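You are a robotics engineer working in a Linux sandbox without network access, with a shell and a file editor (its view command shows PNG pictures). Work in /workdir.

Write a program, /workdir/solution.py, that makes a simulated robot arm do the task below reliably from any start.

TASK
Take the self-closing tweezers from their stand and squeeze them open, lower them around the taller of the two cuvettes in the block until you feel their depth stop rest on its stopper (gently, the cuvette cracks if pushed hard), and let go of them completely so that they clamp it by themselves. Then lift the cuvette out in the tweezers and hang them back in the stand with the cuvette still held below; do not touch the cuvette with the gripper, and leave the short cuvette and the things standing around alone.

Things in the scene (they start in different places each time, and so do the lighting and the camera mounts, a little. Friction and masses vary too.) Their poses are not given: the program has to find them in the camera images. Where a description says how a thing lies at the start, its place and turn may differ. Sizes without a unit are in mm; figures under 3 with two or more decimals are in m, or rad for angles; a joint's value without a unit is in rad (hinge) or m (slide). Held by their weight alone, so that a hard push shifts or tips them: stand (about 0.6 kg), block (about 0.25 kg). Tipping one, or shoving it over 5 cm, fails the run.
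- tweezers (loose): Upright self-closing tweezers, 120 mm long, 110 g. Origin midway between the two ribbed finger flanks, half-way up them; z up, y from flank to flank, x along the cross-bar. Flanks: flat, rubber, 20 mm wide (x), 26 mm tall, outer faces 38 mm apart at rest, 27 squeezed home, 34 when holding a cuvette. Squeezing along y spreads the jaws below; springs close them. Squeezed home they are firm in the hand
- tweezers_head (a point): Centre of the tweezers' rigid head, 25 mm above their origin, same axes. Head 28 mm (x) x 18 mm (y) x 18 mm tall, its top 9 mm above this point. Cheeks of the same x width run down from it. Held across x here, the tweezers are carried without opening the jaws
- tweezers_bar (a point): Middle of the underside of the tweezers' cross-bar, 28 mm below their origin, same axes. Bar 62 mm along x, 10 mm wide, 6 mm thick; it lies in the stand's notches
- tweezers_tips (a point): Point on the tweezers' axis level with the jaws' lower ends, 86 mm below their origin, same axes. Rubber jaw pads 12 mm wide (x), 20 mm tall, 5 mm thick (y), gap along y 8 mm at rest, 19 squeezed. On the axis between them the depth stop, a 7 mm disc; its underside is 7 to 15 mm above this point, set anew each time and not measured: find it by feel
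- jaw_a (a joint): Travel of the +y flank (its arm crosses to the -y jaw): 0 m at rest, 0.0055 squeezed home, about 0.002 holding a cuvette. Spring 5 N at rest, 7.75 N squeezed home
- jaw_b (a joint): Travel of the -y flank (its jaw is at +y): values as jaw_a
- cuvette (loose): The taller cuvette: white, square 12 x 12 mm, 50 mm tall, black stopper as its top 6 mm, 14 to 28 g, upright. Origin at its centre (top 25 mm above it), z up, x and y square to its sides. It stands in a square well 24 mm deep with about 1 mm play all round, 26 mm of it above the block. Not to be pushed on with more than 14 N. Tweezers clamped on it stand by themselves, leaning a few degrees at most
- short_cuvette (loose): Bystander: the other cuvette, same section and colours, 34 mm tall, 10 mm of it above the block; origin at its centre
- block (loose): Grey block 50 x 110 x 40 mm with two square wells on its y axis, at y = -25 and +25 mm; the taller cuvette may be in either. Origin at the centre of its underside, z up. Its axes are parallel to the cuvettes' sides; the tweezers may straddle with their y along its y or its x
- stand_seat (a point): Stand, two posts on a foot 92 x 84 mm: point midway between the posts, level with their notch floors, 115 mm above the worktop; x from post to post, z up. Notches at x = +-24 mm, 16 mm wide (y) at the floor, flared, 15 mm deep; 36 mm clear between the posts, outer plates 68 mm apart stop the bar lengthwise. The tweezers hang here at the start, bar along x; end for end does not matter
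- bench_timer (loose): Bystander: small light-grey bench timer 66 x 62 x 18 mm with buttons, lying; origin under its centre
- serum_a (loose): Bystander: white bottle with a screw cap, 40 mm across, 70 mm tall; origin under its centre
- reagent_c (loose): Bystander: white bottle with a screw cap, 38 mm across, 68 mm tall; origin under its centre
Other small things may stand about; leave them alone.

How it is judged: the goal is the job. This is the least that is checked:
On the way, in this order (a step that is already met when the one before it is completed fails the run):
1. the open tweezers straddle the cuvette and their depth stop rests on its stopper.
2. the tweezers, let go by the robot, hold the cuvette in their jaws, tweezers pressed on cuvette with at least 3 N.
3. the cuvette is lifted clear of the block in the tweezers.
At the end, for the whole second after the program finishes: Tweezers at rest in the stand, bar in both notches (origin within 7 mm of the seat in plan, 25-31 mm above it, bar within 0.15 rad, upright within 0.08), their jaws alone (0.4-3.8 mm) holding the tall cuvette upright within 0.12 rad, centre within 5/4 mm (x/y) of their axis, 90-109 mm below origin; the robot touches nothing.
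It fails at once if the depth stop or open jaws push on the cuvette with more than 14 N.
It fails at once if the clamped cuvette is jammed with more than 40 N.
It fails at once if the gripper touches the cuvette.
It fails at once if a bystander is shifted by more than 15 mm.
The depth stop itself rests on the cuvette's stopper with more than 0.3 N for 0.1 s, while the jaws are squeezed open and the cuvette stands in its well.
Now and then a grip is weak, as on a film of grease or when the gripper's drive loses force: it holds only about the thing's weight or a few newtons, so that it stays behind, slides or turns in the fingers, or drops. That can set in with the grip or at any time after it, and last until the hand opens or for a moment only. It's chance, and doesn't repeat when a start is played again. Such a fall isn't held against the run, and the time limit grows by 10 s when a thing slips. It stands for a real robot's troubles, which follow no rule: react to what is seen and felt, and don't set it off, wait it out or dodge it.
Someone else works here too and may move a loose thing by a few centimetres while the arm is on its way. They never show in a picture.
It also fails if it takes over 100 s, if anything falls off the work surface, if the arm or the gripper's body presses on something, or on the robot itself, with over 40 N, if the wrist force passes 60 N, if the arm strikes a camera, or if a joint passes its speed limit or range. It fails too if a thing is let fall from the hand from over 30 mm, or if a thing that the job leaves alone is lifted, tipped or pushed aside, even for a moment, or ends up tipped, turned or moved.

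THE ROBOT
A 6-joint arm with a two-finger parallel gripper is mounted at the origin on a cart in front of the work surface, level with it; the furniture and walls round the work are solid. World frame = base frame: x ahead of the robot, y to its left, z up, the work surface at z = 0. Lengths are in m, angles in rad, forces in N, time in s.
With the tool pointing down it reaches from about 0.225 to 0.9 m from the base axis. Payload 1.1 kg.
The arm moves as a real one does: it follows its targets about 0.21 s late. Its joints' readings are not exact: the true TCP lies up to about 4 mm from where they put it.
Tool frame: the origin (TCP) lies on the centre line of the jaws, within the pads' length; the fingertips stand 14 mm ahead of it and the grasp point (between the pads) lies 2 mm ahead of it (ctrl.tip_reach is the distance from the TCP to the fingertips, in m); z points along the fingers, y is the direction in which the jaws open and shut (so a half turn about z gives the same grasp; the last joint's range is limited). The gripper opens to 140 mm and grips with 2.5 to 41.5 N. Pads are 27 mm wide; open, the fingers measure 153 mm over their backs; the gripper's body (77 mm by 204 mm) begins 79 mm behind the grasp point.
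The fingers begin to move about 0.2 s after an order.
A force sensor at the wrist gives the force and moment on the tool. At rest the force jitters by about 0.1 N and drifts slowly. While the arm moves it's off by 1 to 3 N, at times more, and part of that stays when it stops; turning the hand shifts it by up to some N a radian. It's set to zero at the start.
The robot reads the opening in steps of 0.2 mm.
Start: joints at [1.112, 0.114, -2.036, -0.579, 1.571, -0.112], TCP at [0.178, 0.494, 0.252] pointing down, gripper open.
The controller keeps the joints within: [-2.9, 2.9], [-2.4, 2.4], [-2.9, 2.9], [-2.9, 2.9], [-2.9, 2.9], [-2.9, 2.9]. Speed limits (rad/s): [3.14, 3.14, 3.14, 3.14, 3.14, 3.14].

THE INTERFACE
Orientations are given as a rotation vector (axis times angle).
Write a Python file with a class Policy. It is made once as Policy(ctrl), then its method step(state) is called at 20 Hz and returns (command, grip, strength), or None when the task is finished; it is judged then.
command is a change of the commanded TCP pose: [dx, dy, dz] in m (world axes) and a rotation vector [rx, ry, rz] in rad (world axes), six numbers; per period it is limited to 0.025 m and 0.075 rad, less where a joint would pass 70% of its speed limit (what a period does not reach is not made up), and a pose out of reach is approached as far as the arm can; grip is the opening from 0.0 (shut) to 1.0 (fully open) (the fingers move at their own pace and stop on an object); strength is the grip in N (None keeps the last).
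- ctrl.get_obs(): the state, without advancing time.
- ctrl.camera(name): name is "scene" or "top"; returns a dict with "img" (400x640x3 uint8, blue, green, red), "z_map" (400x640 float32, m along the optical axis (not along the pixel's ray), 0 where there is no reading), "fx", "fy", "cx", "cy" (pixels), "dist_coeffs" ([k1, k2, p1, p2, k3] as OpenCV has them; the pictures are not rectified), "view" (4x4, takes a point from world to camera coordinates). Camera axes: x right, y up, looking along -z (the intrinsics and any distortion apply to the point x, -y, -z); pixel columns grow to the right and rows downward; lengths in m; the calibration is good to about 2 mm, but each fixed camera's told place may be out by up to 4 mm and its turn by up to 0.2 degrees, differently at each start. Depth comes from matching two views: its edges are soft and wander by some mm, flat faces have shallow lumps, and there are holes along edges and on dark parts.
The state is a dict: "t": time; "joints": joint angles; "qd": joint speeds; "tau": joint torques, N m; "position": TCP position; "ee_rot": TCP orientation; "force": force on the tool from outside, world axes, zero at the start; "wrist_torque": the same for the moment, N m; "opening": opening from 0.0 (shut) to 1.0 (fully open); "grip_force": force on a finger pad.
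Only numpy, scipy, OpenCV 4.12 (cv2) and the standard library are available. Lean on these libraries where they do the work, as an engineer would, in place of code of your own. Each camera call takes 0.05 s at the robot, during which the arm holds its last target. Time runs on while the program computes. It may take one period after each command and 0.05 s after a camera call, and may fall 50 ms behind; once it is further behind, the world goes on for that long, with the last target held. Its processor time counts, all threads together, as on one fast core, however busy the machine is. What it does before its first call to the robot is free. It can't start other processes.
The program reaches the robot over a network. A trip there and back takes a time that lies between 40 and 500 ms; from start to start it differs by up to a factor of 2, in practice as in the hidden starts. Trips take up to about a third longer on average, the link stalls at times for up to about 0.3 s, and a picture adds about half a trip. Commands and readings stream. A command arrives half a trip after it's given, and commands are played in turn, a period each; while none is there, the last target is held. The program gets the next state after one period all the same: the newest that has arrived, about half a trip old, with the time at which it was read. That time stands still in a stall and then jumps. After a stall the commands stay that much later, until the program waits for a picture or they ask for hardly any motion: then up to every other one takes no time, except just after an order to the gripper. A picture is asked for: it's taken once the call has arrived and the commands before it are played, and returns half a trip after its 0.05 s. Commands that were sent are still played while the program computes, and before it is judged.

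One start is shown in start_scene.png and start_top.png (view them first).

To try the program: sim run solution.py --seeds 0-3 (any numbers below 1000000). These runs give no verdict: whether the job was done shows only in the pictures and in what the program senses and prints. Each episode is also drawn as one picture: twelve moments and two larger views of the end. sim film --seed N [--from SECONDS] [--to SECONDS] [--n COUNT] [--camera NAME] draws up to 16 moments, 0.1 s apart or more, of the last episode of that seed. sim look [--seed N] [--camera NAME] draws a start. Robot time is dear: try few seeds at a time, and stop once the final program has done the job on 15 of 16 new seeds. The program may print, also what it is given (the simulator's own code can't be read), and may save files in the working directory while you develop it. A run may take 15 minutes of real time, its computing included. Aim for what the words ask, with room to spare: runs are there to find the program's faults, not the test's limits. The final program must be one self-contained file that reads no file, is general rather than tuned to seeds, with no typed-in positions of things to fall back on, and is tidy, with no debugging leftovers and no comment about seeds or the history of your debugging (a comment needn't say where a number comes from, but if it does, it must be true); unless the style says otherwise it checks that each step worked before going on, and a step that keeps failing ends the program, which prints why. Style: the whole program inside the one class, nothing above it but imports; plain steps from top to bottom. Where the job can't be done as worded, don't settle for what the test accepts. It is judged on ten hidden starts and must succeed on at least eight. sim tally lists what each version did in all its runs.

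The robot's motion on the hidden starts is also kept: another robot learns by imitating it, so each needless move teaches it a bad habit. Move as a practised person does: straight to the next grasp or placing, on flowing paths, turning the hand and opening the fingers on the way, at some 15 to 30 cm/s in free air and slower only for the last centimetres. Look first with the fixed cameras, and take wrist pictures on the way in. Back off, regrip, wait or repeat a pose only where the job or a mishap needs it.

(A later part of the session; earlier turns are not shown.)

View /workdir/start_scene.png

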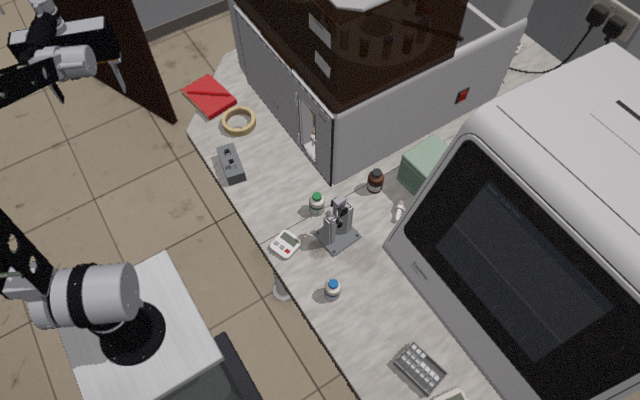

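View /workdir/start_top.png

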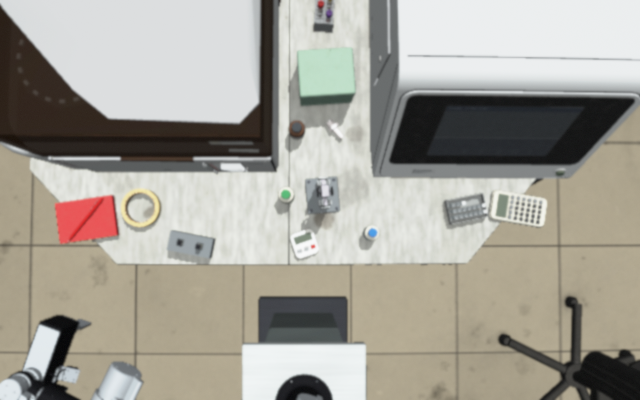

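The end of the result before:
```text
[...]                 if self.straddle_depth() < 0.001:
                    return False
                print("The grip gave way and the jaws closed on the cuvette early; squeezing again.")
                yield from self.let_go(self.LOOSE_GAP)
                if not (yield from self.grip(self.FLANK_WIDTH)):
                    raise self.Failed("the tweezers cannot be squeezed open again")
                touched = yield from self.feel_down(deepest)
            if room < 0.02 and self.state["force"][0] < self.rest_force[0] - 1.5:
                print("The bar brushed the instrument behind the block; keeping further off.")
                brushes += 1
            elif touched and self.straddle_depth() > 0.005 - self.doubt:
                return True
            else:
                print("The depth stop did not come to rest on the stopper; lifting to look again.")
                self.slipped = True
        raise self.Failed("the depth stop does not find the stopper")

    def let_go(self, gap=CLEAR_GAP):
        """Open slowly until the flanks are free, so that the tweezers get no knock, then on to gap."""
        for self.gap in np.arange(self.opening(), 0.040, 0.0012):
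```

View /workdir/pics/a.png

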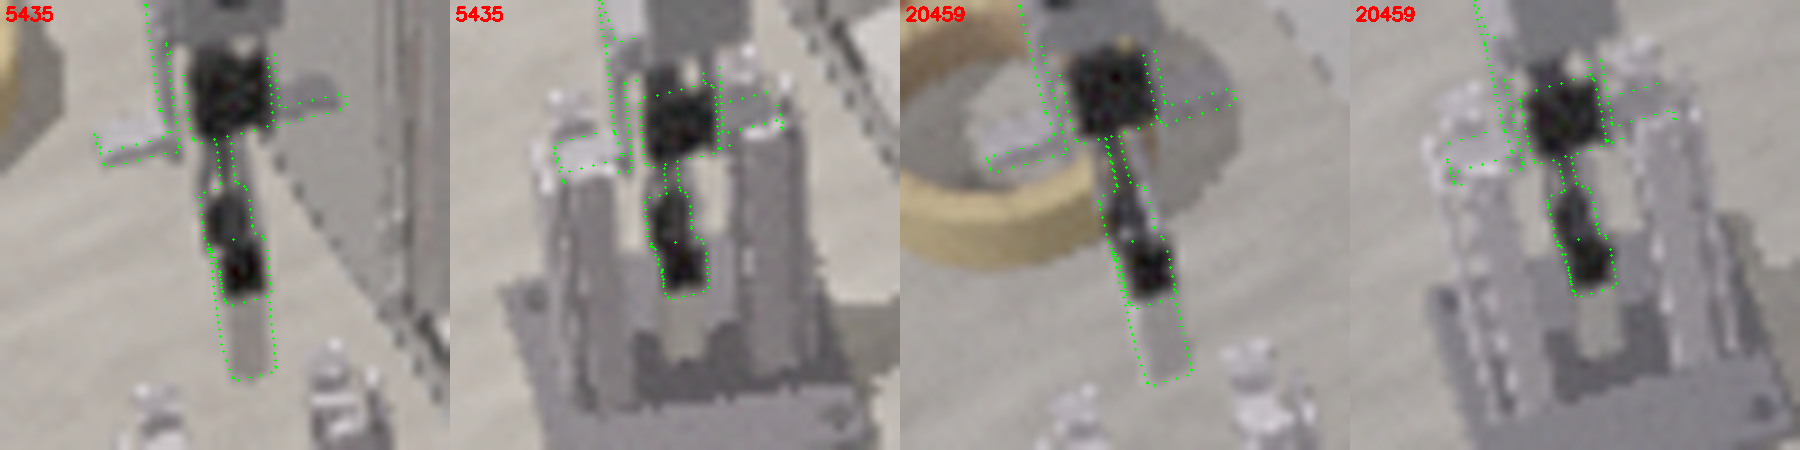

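```bash
cd /workdir && cat solution.py
```

```bash
cd /workdir && sim tally | tail -40
```

```text
import itertools

import cv2
import numpy as np
from scipy.optimize import minimize
from scipy.spatial.transform import Rotation


class Policy:
    """Fetch the tall cuvette with the self-closing tweezers and hang both in the stand.

    Things and the hand are located by matching box models to edges in the pictures.
    Poses are 4x4 matrices in the world as the top camera sees it. The hand's frame is
    the tool frame turned over, so that its z points up like that of the things.
    """

    class Failed(Exception):
        """A step could not be done; the message says why."""

    DT = 0.05
    TRIES = 3
    STROKE = 0.140          # the gripper's full opening
    GRIP_FORCE = 30.0
    CLEAR_GAP = 0.074       # opening that clears the flanks, also of leaning tweezers
    LOOSE_GAP = 0.044       # opening that just frees them
    FLANK_WIDTH = 0.027     # squeezed home
    HEAD_WIDTH = 0.018
    FLANK_GRASP = 0.001     # TCP above the tweezers' origin, pads covering the flanks
    HEAD_GRASP = 0.031      # the same on the head, fingertips just above the flanks
    HANG_Z = 0.143          # the tweezers' origin when they hang in the stand
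    STANDING_Z = (0.137, 0.145)     # the same on the cuvette, over the depth stop's range
    OVER_STAND = 0.130      # lift above the seat at which a clamped cuvette clears the posts
    TIPS = 0.086            # the jaws' ends below the tweezers' origin
    BAR_END = (0.031, 0, -0.028)
    STOPPER_Z = 0.066       # top of the tall cuvette in its well
    WELL_FLOOR_Z = 0.016
    TRUSTED_SHIFT = np.array([0.004, 0.002, 0.0])   # of the tweezers in the hand, by one picture
    LEAD = 0.002            # the arm presses with about 3 N per mm that its target leads it
    FAST, CAREFUL, SLOW, CREEP = 0.27, 0.15, 0.045, 0.004     # m/s
    TURN_RATE = 0.9         # rad/s
    CELL, MAP_CORNER, MAP_SIZE = 0.006, np.array([0.2, -0.6]), (100, 200)   # height map of the space in reach
    X, Y, Z, ROLL, PITCH, YAW = np.eye(6)

    # Box models: centre and half sizes in mm, then the grey (0 to 1) of top and sides.
    HOUSING = [(0, 0, 140.5, 22.5, 101.6, 41, .15, .15), (0, 0, 181.5, 19.5, 96.5, .05, .95, .95)]
    WRIST = [(0, 0, 225, 24, 24, 43, .8, .5), (-42, 0, 100, 20, 14, 12, .6, .4)]
    BLOCK = [(0, 0, 20, 25, 55, 20, .55, .3)]
    TALL = [(0, 25, 63, 5.5, 5.5, 3, .15, .15), (0, 25, 50, 6, 6, 10, .6, .55)]
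    SHORT = [(0, -25, 47, 5.5, 5.5, 3, .15, .15), (0, -25, 42, 6, 6, 2, .6, .55)]
    WELL = [(0, 25, 40, 7, 7, .1, .25, .25)]
    CLAMPED = [(0, 0, -78, 5.5, 5.5, 3, .15, .15), (0, 0, -103, 6, 6, 22, .6, .55)]
    STAND = ([(0, 0, -138, 46, 42, 5, .55, .3)]     # about the hanging tweezers' origin
             + [(x, 0, -78, 6, 13, 55, .95, .4) for x in (-24, 24)]
             + [(x, 0, -77, 1.5, 11, 56, .95, .4) for x in (-35.5, 35.5)]
             + [(x, y, -132.5, 3, 3, .5, .3, .3) for x in (-37, 37) for y in (-33, 33)])

    @staticmethod
    def tweezers_model(travel):
        """Head, depth stop, cheeks, bar, flanks and jaws, with the flanks pressed in by travel mm."""
        boxes = [(0, 0, 25, 14, 9, 9, .9, .5), (0, 0, -45, 1.6, 1.6, 30, .2, .2)]
        for s in (-1, 1):
            boxes += [(s * 13, 0, -6, 1, 5.5, 22, .9, .5), (s * 22.5, 0, -25, 8.5, 5, 3, .8, .5),
                      (0, s * (17 - travel), 0, 10, 2, 13, .15, .15),
                      (0, s * (6.5 + travel), -76, 6, 2.5, 10, .15, .15)]
        return boxes

    def hand_model(self):
        boxes = self.HOUSING + self.WRIST
        for s in (-1, 1):
            half = 500 * self.opening()
            boxes += [(0, s * (half + 3.5), 8, 13.5, 3.5, 22, .5, .45),
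                      (0, s * (half + 7), 65, 16, 7, 35, .5, .45)]
        return boxes

    def __init__(self, ctrl):
        self.ctrl = ctrl
        self.state = ctrl.get_obs()
        self.history = []                   # (height of the TCP, upward force) of each reading
        self.rest_force = np.zeros(3)       # the force when the arm last stood still
        self.lag = 0.0                      # from a command to its reading
        self.target = self.reported()       # the commanded pose, as the arm counts it
        self.gap = self.CLEAR_GAP           # the commanded opening
        self.arm_error = np.zeros(3)        # where the hand is seen, less where the arm puts it
        self.scene_eye = None               # where the scene camera is
        self.scene_shift = {}               # per site: brings the scene camera onto the top one
        self.seat = self.block = None       # poses of the hanging tweezers and of the block
        self.surroundings = None            # points on the tall things near the work
        self.lean_back = 0.0                # of the hand on the tweezers, to keep off an instrument
        self.hold = None                    # pose of the tweezers in the hand
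        self.slipped = False                # whether the present grip has been felt to slip
        self.doubt = 0.0                    # by how much the tweezers' height may be off
        self.steps = self.job()

    def step(self, state):
        if state["t"] > self.state["t"] or not self.history:
            self.state = state
            self.history.append((state["position"][2], state["force"][2]))
        try:
            command = next(self.steps)
        except StopIteration:
            return None
        except self.Failed as why:
            print("Stopped:", why)
            return None
        return command, self.gap / self.STROKE, self.GRIP_FORCE

    # ---------------------------------------------------------------- the job

    def job(self):
        self.survey()
        for _ in range(self.TRIES):
            yield from self.take_tweezers()
            if not (yield from self.lower_onto_cuvette()):
                yield from self.put_back()
                continue
            standing = self.tweezers()
            yield from self.let_go()
            yield from self.lift_by_head(standing)
            scene = yield from self.hang_up(self.tweezers_model(2), self.CLAMPED)
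            if not self.cuvette_in_block(scene):
                print("Done: the tweezers hang in the stand and hold the tall cuvette.")
                return
            print("The cuvette stayed in the block.")
        raise self.Failed("the tweezers keep coming back without the cuvette")

    def survey(self):
        """Find the stand and the block while the arm hides nothing."""
        start = self.ctrl.get_obs()["t"]
        top, scene = self.picture("top"), self.picture("scene")
        self.lag = 0.3 + (self.ctrl.get_obs()["t"] - start) / 2
        self.scene_eye = np.linalg.inv(scene["view"])[:3, 3]
        points = self.cloud(top)
        heights = self.height_map(points)

        tweezers = self.tweezers_model(0)
        seat = self.detect("stand", heights, top, tweezers, self.STAND, self.HANG_Z)
        self.seat = self.register("stand", top, scene, seat, tweezers, self.STAND)

        block = self.detect("block", heights, top, self.TALL + self.SHORT, self.BLOCK, 0.0)
        block = self.taller_end(scene, block)
        self.block = self.register("block", top, scene, block, self.TALL + self.SHORT, self.BLOCK)

        # The hand leans back on the tweezers if a corner of its housing would come near an instrument.
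        points = np.vstack([points, self.cloud(self.shifted(scene, self.scene_shift["block"]))])
        self.surroundings = points[(points[:, 2] > 0.09) & (points[:, 2] < 0.3)]
        room = min(self.room(tweezers, (0.0225, y, 0.1))
                   for tweezers in (self.seat, self.above_cuvette(-0.015)) for y in (-0.1, 0.1))
        self.lean_back = np.clip((0.012 - room) / 0.1, 0, 0.3)

    def take_tweezers(self):
        """Squeeze the hanging tweezers open by their flanks."""
        model = self.tweezers_model(0)
        for _ in range(self.TRIES + 1):
            self.gap = self.CLEAR_GAP
            yield from self.travel(self.raised(self.grasp(self.seat, self.FLANK_GRASP), 0.065))
            scene = yield from self.look("stand")
            if self.stand_moved(scene, model):
                continue
            tweezers = self.see_hanging(scene, model)
            if self.hold is None:       # as yet untouched, they hang where the survey saw them best
                tweezers = self.seat
            yield from self.move((self.grasp(tweezers, self.FLANK_GRASP), self.CAREFUL))
            if (yield from self.grip(self.FLANK_WIDTH)):
                self.hold, self.slipped = np.linalg.inv(self.hand()) @ tweezers, False
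                return
            print("The fingers did not close on the flanks.")
            yield from self.let_go()
        raise self.Failed("the tweezers cannot be squeezed open")

    def lower_onto_cuvette(self):
        """Carry the open tweezers over the tall cuvette and down until their depth stop rests on it.

        False if the fingers lose their hold on the way.
        """
        model = self.tweezers_model(5.5)
        clear, brushes = self.HANG_Z + 0.100, 0
        for _ in range(self.TRIES + 1):
            if not (yield from self.travel(self.viewpoint(self.above_cuvette(0.035)), clear, self.FLANK_WIDTH)):
                return False
            clear = 0.0
            scene = yield from self.look("block")
            if not self.holds(self.FLANK_WIDTH):
                return False
            if self.block_moved(scene, [self.hand_body(), (self.tweezers(), model)]):
                continue
            self.see_hold(scene, model, (self.block, self.BLOCK + self.TALL + self.SHORT))

            room = self.room(self.above_cuvette(-0.011), self.BAR_END)
            keep_off = min(np.clip(0.005 - room, 0, 0.007) + 0.003 * brushes, 0.010)
            legs = [(self.hand_for(self.above_cuvette(height + self.doubt, keep_off)), speed)
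                    for height, speed in ((0.012, self.CAREFUL), (-0.002, self.SLOW))]
            deepest = self.above_cuvette(-0.019 - self.doubt, keep_off)
            touched = (yield from self.move(*legs, width=self.FLANK_WIDTH)) and (yield from self.feel_down(deepest))
            if not self.holds(self.FLANK_WIDTH):
                yield from self.wait(self.lag)
                if self.straddle_depth() < 0.001:
                    return False
                print("The grip gave way and the jaws closed on the cuvette early; squeezing again.")
                yield from self.let_go(self.LOOSE_GAP)
                if not (yield from self.grip(self.FLANK_WIDTH)):
                    raise self.Failed("the tweezers cannot be squeezed open again")
                touched = yield from self.feel_down(deepest)
            if room < 0.02 and self.state["force"][0] < self.rest_force[0] - 1.5:
                print("The bar brushed the instrument behind the block; keeping further off.")
                brushes += 1
            elif touched and self.straddle_depth() > 0.005 - self.doubt:
                return True
            else:
                print("The depth stop did not come to rest on the stopper; lifting to look again.")
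                self.slipped = True
        raise self.Failed("the depth stop does not find the stopper")

    def let_go(self, gap=CLEAR_GAP):
        """Open slowly until the flanks are free, so that the tweezers get no knock, then on to gap."""
        for self.gap in np.arange(self.opening(), 0.040, 0.0012):
            yield np.zeros(6)
        self.gap = gap
        yield from self.wait(0.3)

    def lift_by_head(self, standing):
        """Take the standing tweezers by their head and carry them to above the stand.

        The head is held across its y: across x the gripper's long body would point at
        the instruments behind the stand.
        """
        upright = self.at_height(standing, np.clip(standing[2, 3], *self.STANDING_Z))
        lever = upright[2, 3] - self.WELL_FLOOR_Z
        height = self.HEAD_GRASP + 0.014 * self.lean_back
        yield from self.move((self.grasp(upright, height), self.CAREFUL))
        for _ in range(self.TRIES):
            scene = yield from self.look("block", hand_too=False)
            seen, score = self.fit(
                [scene], upright, self.tweezers_model(2), [(self.block, self.BLOCK + self.SHORT), self.hand_body()],
                [((self.PITCH + self.X * lever) * .015, 14), ((self.ROLL - self.Y * lever) * .015, 10)])
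            if score < 0.1:
                raise self.Failed("the tweezers are not standing on the cuvette")

            # The closing fingers right a lean along y. One along x they have to follow,
            # though without ever tilting the hand toward the instruments.
            lean = self.vector(np.linalg.inv(upright) @ seen)[4]
            leaning = upright @ self.pose((lever * np.sin(lean), 0, lever * (np.cos(lean) - 1)), (0, lean, 0))
            if abs(lean) > 0.04:
                yield from self.move((self.grasp(leaning, height, max(lean, 0)), self.CAREFUL))
            if (yield from self.grip(self.HEAD_WIDTH)):
                self.hold, self.slipped = np.linalg.inv(self.hand()) @ leaning, False
                if abs(lean) > 0.04:
                    yield from self.move((self.hand_for(self.raised(upright, 0.002)), self.CAREFUL))
                over = self.viewpoint(self.raised(self.seat, self.OVER_STAND))
                if (yield from self.travel(over, width=self.HEAD_WIDTH)):
                    return
                print("The head slipped from the fingers; going back for it.")
                self.gap = self.CLEAR_GAP
                yield from self.travel(self.grasp(upright, height), upright[2, 3] + 0.075)
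            else:
                print("The fingers did not close on the head.")
                if self.opening() > self.HEAD_WIDTH:
                    height += 0.003
                yield from self.let_go()
                yield from self.move((self.grasp(upright, height), self.CAREFUL))
        raise self.Failed("the tweezers cannot be held by their head")

    def hang_up(self, model, load):
        """From above the stand, set the bar into the notches, let go and rise. Returns the last picture."""
        for attempt in range(self.TRIES + 1):
            if attempt:
                yield from self.travel(self.viewpoint(self.raised(self.seat, self.OVER_STAND)))
            scene = yield from self.look("stand")
            if self.empty_handed():
                break
            if self.stand_moved(scene, []):
                continue
            self.see_hold(scene, model + load, (self.seat, self.STAND))

            legs = [(self.hand_for(self.raised(self.seat, height)), speed) for height, speed in
                    ((0.105, self.CAREFUL), (0.022 + self.doubt, self.CAREFUL), (0.004 + self.doubt, self.SLOW))]
            touched = ((yield from self.move(*legs, width=self.opening()))
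                       and (yield from self.feel_down(self.raised(self.seat, -0.008 - self.doubt))))
            if self.empty_handed() or touched and self.tweezers()[2, 3] < self.HANG_Z + 0.006 + self.doubt:
< truncated lines 279-466 >
...t):
                    yield self.command(self.pose(braking[:3], braking[3:]))
                return False
            yield self.command(self.pose(point[:3], point[3:]))
        return True

    def command(self, target):
        turn = Rotation.from_matrix(target[:3, :3] @ self.target[:3, :3].T).as_rotvec()
        shift = target[:3, 3] - self.target[:3, 3]
        self.target = target
        return np.r_[shift, turn]

    def wait(self, seconds):
        for _ in range(round(seconds / self.DT)):
            yield np.zeros(6)

    def reported(self):
        return self.pose(self.state["position"], self.state["ee_rot"]) @ self.pose(turn=(np.pi, 0, 0))

    def hand(self):
        return self.pose(self.arm_error) @ self.reported()

    def hand_body(self):
        return self.hand(), self.hand_model()

    def tweezers(self):
        return self.hand() @ self.hold

    def hand_for(self, tweezers):
        return tweezers @ np.linalg.inv(self.hold)

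    def grasp(self, tweezers, height, more_lean=0.0):
        """The hand's pose with its TCP this far up the tweezers' axis."""
        return tweezers @ self.pose((0, 0, height), (0, -self.lean_back - more_lean, 0))

    def above_cuvette(self, height, keep_off=0.0):
        """The tweezers square to the tall cuvette, their tips this far above its top.

        keep_off takes their bar back toward the robot, by a shift and a lean that the clamp tolerates.
        """
        x, y, _ = self.transform(self.block, np.array([0, 0.025, 0]))
        yaw = self.wrap(self.vector(self.block)[5], np.pi / 2)
        return (self.pose((x, y, self.STOPPER_Z + height), (0, 0, yaw))
                @ self.pose((-0.4 * keep_off, 0, 0), (0, -10 * keep_off, 0)) @ self.pose((0, 0, self.TIPS)))

    def viewpoint(self, tweezers):
        """The hand's pose for these tweezers, turned back just enough to show the scene camera their jaws."""
        for turn in np.linspace(0, -self.vector(tweezers)[5], 6):
            turned = tweezers @ self.pose(turn=(0, 0, turn))
            jaws = self.transform(turned, np.array([[0.008, y, -0.07] for y in (-0.014, 0.014)]))
            _, distance = self.cast(self.scene_eye, jaws, [(self.hand_for(turned), self.HOUSING)])
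            if np.isinf(distance).all():
                break
        return self.hand_for(turned)

    # ---------------------------------------------------------------- seeing

    def picture(self, name):
        camera = dict(self.ctrl.camera(name))
        grey = cv2.GaussianBlur(camera["img"].mean(2, dtype=np.float32), (0, 0), 0.6)
        camera["grey"] = cv2.resize(grey, None, fx=3, fy=3, interpolation=cv2.INTER_CUBIC)
        return camera

    def shifted(self, camera, shift):
        return dict(camera, view=camera["view"] @ self.pose(-shift))

    def cloud(self, camera):
        """World points of every other row of the depth picture."""
        rows, columns = np.nonzero(camera["z_map"][::2] > 0)
        matrix = np.array([[camera["fx"], 0, camera["cx"]], [0, camera["fy"], camera["cy"]], [0, 0, 1]])
        x, y = cv2.undistortPoints(np.c_[columns, 2.0 * rows][:, None], matrix, camera["dist_coeffs"])[:, 0].T
        points = np.c_[x, -y, -np.ones_like(x)] * camera["z_map"][2 * rows, columns, None]
        return self.transform(np.linalg.inv(camera["view"]), points)

    def room(self, pose, point):
        """Free distance from a point of this frame, along its x, to what the survey saw there."""
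        x, y, z = (self.transform(np.linalg.inv(pose), self.surroundings) - point).T
        ahead = x[(abs(y) < 0.012) & (abs(z) < 0.02) & (abs(x - 0.01) < 0.04)]
        return np.percentile(ahead, 25) if len(ahead) > 8 else np.inf

    def height_map(self, points):
        """Mean height of each cell of the space in front of the arm; NaN where there is no reading."""
        cells = np.rint((points[:, :2] - self.MAP_CORNER) / self.CELL).astype(int)
        inside = ((cells >= 0) & (cells < self.MAP_SIZE)).all(1)
        index = np.ravel_multi_index(cells[inside].T, self.MAP_SIZE)
        count = np.bincount(index, minlength=np.prod(self.MAP_SIZE))
        total = np.bincount(index, points[inside, 2].clip(0, 0.25), len(count))
        return (total / np.where(count, count, np.nan)).reshape(self.MAP_SIZE)

    def detect(self, name, heights, top, marks, body, z):
        """Match a thing's relief to the height map, then keep the match whose dark marks show best."""
        boxes = np.array(marks + body)
        known = np.isfinite(heights).astype(float)
        heights = np.nan_to_num(heights)
        grid = np.moveaxis(np.mgrid[-13:14, -13:14], 0, -1) * self.CELL * 1000
        yaws = np.arange(-9, 9) * np.pi / 18
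        misfit = []
        for yaw in yaws:
            turned = grid @ self.pose(turn=(0, 0, yaw))[:2, :2]
            outside = (abs(turned[:, :, None] - boxes[:, :2]) - boxes[:, 3:5]).max(3)
            relief = cv2.GaussianBlur(((outside < 1) * (z + (boxes[:, 2] + boxes[:, 5]) / 1000)).max(2), (0, 0), 0.8)
            area = (outside.min(2) < 15).astype(float)
            energy = cv2.filter2D(known, -1, area * relief ** 2)
            error = cv2.filter2D(heights ** 2, -1, area) - 2 * cv2.filter2D(heights, -1, area * relief) + energy
            misfit.append(np.where(energy > 0.4 * (area * relief ** 2).sum(), error / (energy + 1e-9), np.inf))
        misfit = np.array(misfit)

        matches = []
        for _ in range(3):
            k, i, j = np.unravel_index(misfit.argmin(), misfit.shape)
            if misfit[k, i, j] > 0.4:
                break
            guess = self.pose((*(self.MAP_CORNER + self.CELL * np.array([i, j])), z), (0, 0, yaws[k]))
            whole, outline = self.fit([top], guess, marks + body, [],
                                      [(self.X * .003, 5), (self.Y * .003, 5), (self.YAW * .08, 6)], spacing=6)
            _, shown = self.centre(top, whole, marks, body)
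            matches.append((whole, outline + shown - misfit[k, i, j]))
            misfit[:, max(i - 10, 0):i + 11, max(j - 10, 0):j + 11] = np.inf
        found, score = max(matches, key=lambda match: match[1], default=(None, 0))
        if score < 0.15:
            raise self.Failed(f"the {name} is not to be seen")
        return found

    def taller_end(self, scene, block):
        """Turn the block's frame so that the tall cuvette is at +y, judged by the stoppers' parallax."""
        seen, _ = self.fit([scene], block, self.BLOCK, [],
                           [(self.X * .002, 8), (self.Y * .002, 8), (self.YAW * .03, 1)], spacing=6)
        ends = [self.pose(turn=(0, 0, turn)) for turn in (0, np.pi)]
        scores = [self.centre(scene, seen @ end, self.TALL + self.SHORT, self.BLOCK)[1] for end in ends]
        if max(scores) < 0.12:
            raise self.Failed("the cuvettes are not to be seen in the block")
        return block @ ends[int(np.argmax(scores))]

    def register(self, site, top, scene, guess, marks, body):
        """Locate a thing in both cameras and note how far they disagree there.

        The outline gives the yaw; shadows displace it, so the dark marks give the position.
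        """
        seen = []
        for camera in (top, scene):
            whole, _ = self.fit([camera], guess, body + marks, [],
                                [(self.X * .002, 7), (self.Y * .002, 7), (self.YAW * .03, 1)], spacing=4)
            seen.append(self.centre(camera, whole, marks, body)[0])
        self.scene_shift[site] = seen[0][:3, 3] - seen[1][:3, 3]
        twist = self.vector(np.linalg.inv(seen[0]) @ seen[1])[5]
        return seen[0] @ self.pose(turn=(0, 0, twist / 2))

    def centre(self, camera, guess, marks, body, others=()):
        """Fit the dark marks of a thing within a few mm, and say how well they show."""
        return self.fit([camera], guess, marks, [(guess, body), *others], [(self.X * .001, 4), (self.Y * .001, 4)])

    def track(self, name, scene, last, model):
        """Find a thing again within some centimetres of where it was, with the hand blanked out."""
        box = np.array(self.HOUSING[0]) / 1000
        corners = box[:3] + (box[3:6] + 0.003) * np.array(list(itertools.product((-1, 1), repeat=3)))
        outline = cv2.convexHull((self.project(scene, corners, self.hand()) * 3 + 1).astype(np.int32))
        scene = dict(scene, grey=cv2.fillConvexPoly(scene["grey"].copy(), outline, np.nan))

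        wide, _ = self.fit([scene], last, model, [],
                           [(self.X * .003, 22), (self.Y * .003, 22), (self.YAW * .1, 4)], spacing=8)
        close = [(self.X * .0015, 2), (self.Y * .0015, 2), (self.YAW * .03, 2)]
        there, there_score = self.fit([scene], wide, model, [], close)
        here, here_score = self.fit([scene], last, model, [], close)
        if max(here_score, there_score) < 0.06:
            raise self.Failed(f"the {name} is no longer to be seen")
        return there if there_score > 1.2 * here_score else here

    def fit(self, cameras, guess, model, others, axes, spacing=3):
        """The pose near the guess at which the model's edges show best, and how well (0 to 1).

        axes: (step, count) pairs, searched count steps to either side in the model's own frame.
        others: (pose, model) pairs that hide the model or lie behind it.
        """
        steps = np.array([step for step, _ in axes])

        def poses(x):
            moves = np.atleast_2d(x) @ steps
            local = np.tile(np.eye(4), (len(moves), 1, 1))
            local[:, :3, 3], local[:, :3, :3] = moves[:, :3], Rotation.from_rotvec(moves[:, 3:]).as_matrix()
            return guess @ local

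        def score(x, edges):
            weight = sum(abs(weights).sum() for _, _, weights in edges)
            return sum(self.contrast(camera, poses(x), *e) for camera, e in zip(cameras, edges)) / max(weight, 1e-6)

        grid = np.array(list(itertools.product(*(range(-count, count + 1) for _, count in axes))), float)
        edges = [self.edges(camera, guess, model, others, spacing) for camera in cameras]
        best = grid[score(grid, edges).argmax()]
        edges = [self.edges(camera, poses(best)[0], model, others, spacing) for camera in cameras]
        simplex = np.vstack([best, best + 0.5 * np.eye(len(best))])
        result = minimize(lambda x: -score(x, edges)[0], best, method="Nelder-Mead",
                          bounds=[(-count - 1, count + 1) for _, count in axes],
                          options=dict(initial_simplex=simplex, xatol=0.05, fatol=1, maxfev=100))
        return poses(result.x)[0], -result.fun

    def edges(self, camera, pose, model, others, spacing):
        """Visible edge points of a model, their normals in the picture and their expected contrast."""
        points, directions = [], []
        for box, axis in itertools.product(np.array(model, float), range(3)):
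            count = max(1, int(2 * box[3 + axis] / spacing))
            along = (np.arange(count) + 0.5) * 2 / count - 1
            unit = np.roll(list(itertools.product(along, (-1, 1), (-1, 1))), axis, 1)
            points.append((box[:3] + unit * box[3:6]) / 1000)
            directions.append(np.tile(pose[:3, axis], (len(unit), 1)))
        points = np.vstack(points)
        world = self.transform(pose, points)
        eye = np.linalg.inv(camera["view"])[:3, 3]
        across = np.cross(world - eye, np.vstack(directions))
        length = np.linalg.norm(across, axis=1)
        across *= 0.0003 / length[:, None]
        bodies = [(pose, model)] + others
        (grey_a, far_a), (grey_b, far_b) = (self.cast(eye, world + side * across, bodies) for side in (1, -1))
        visible = (np.maximum(far_a, far_b) > 0.997) & (np.minimum(far_a, far_b) > 0.99)
        weights = np.clip(3 * (grey_a - grey_b), -1, 1) * visible * length / np.linalg.norm(world - eye, axis=1)
        normals = self.project(camera, world + across) - self.project(camera, world)
        normals /= np.linalg.norm(normals, axis=1)[:, None]
        keep = abs(weights) > 0.1
        return points[keep], normals[keep], weights[keep]

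    def cast(self, eye, points, bodies):
        """Grey of what the rays from eye to points meet first, and how far along (1 is the point)."""
        grey, distance = np.full(len(points), 0.8), np.full(len(points), np.inf)
        for pose, model in bodies:
            origin = self.transform(np.linalg.inv(pose), eye)[:, None]
            slopes = 1 / (pose[:3, :3].T @ (points - eye).T + 1e-12)
            for box in np.array(model, float):
                middle, half = (box[:3, None] / 1000 - origin) * slopes, abs(box[3:6, None] / 1000 * slopes)
                enter = (middle - half).max(0)
                hit = (enter < (middle + half).min(0)) & (enter < distance)
                grey[hit] = np.where(enter == middle[2] - half[2], box[6], box[7])[hit]
                distance[hit] = enter[hit]
        return grey, distance

    def contrast(self, camera, poses, points, normals, weights):
        """For each pose, the weighted sum of the grey steps across the edge points."""
        if not len(points):
            return np.zeros(len(poses))
        pixels = self.project(camera, points.astype(np.float32), poses) * 3 + 1
        a, b = (cv2.remap(camera["grey"], pixels + (side * normals).astype(np.float32), None, cv2.INTER_LINEAR,
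                          borderValue=np.nan) for side in (2.4, -2.4))
        return np.nan_to_num((a - b) / (abs(a - b) + 40)) @ weights

    @staticmethod
    def project(camera, points, poses=np.eye(4)):
        view = (camera["view"] @ poses).astype(points.dtype)
        x, y, z = np.moveaxis(view[..., :3, :3] @ points.T + view[..., :3, 3:], -2, 0)
        x, y = x / -z, y / z
        k1, k2, p1, p2, k3 = map(float, camera["dist_coeffs"])
        r = x * x + y * y
        radial = 1 + r * (k1 + r * (k2 + r * k3)) + 2 * (p1 * y + p2 * x)
        return np.stack([float(camera["fx"]) * (x * radial + p2 * r) + float(camera["cx"]),
                         float(camera["fy"]) * (y * radial + p1 * r) + float(camera["cy"])], -1)

    # ---------------------------------------------------------------- geometry

    @staticmethod
    def pose(position=(0, 0, 0), turn=(0, 0, 0)):
        matrix = np.eye(4)
        matrix[:3, 3], matrix[:3, :3] = position, Rotation.from_rotvec(turn).as_matrix()
        return matrix

    @staticmethod
    def vector(pose):
        return np.r_[pose[:3, 3], Rotation.from_matrix(pose[:3, :3]).as_rotvec()]

    @staticmethod
    def transform(pose, points):
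        return points @ pose[:3, :3].T + pose[:3, 3]

    def at_height(self, pose, height):
        return self.raised(pose, height - pose[2, 3])

    def raised(self, pose, height):
        return self.pose((0, 0, height)) @ pose

    @staticmethod
    def distance(a, b):
        return np.linalg.norm(a[:3, 3] - b[:3, 3])

    @staticmethod
    def wrap(angle, period):
        return (angle + period / 2) % period - period / 2
```

```text
version 1, probe.py: 6 runs, on seeds 0-5; peak wrist force 0 N, highest fall 0 mm, largest shift of a thing to be left alone 0 mm
version 2, explore.py: 1 runs, on seeds 0; peak wrist force 11 N, highest fall 1 mm, largest shift of a thing to be left alone 0 mm
version 3, dbg.py: 3 runs, on seeds 0-2; peak wrist force 12 N, highest fall 2 mm, largest shift of a thing to be left alone 1 mm
version 4, dbg.py: 6 runs, on seeds 1-6; peak wrist force 7 N, highest fall 2 mm, largest shift of a thing to be left alone 0 mm
version 5, dbg.py: 8 runs, on seeds 106,110-111,117,122-123,127,132; peak wrist force 8 N, highest fall 1 mm, largest shift of a thing to be left alone 0 mm
version 6, flt.py: 4 runs, on seeds 110,117,122,132; peak wrist force 7 N, highest fall 1 mm, largest shift of a thing to be left alone 1 mm
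version 7, flt.py: 1 runs, on seeds 132; peak wrist force 6 N, highest fall 1 mm, largest shift of a thing to be left alone 0 mm
version 8, dbg.py: 8 runs, on seeds 111,200-206; peak wrist force 11 N, highest fall 1 mm, largest shift of a thing to be left alone 0 mm
version 9, flt.py: 3 runs, on seeds 123,203,205; peak wrist force 7 N, highest fall 1 mm, largest shift of a thing to be left alone 1 mm
The program as it stands hasn't run.
```

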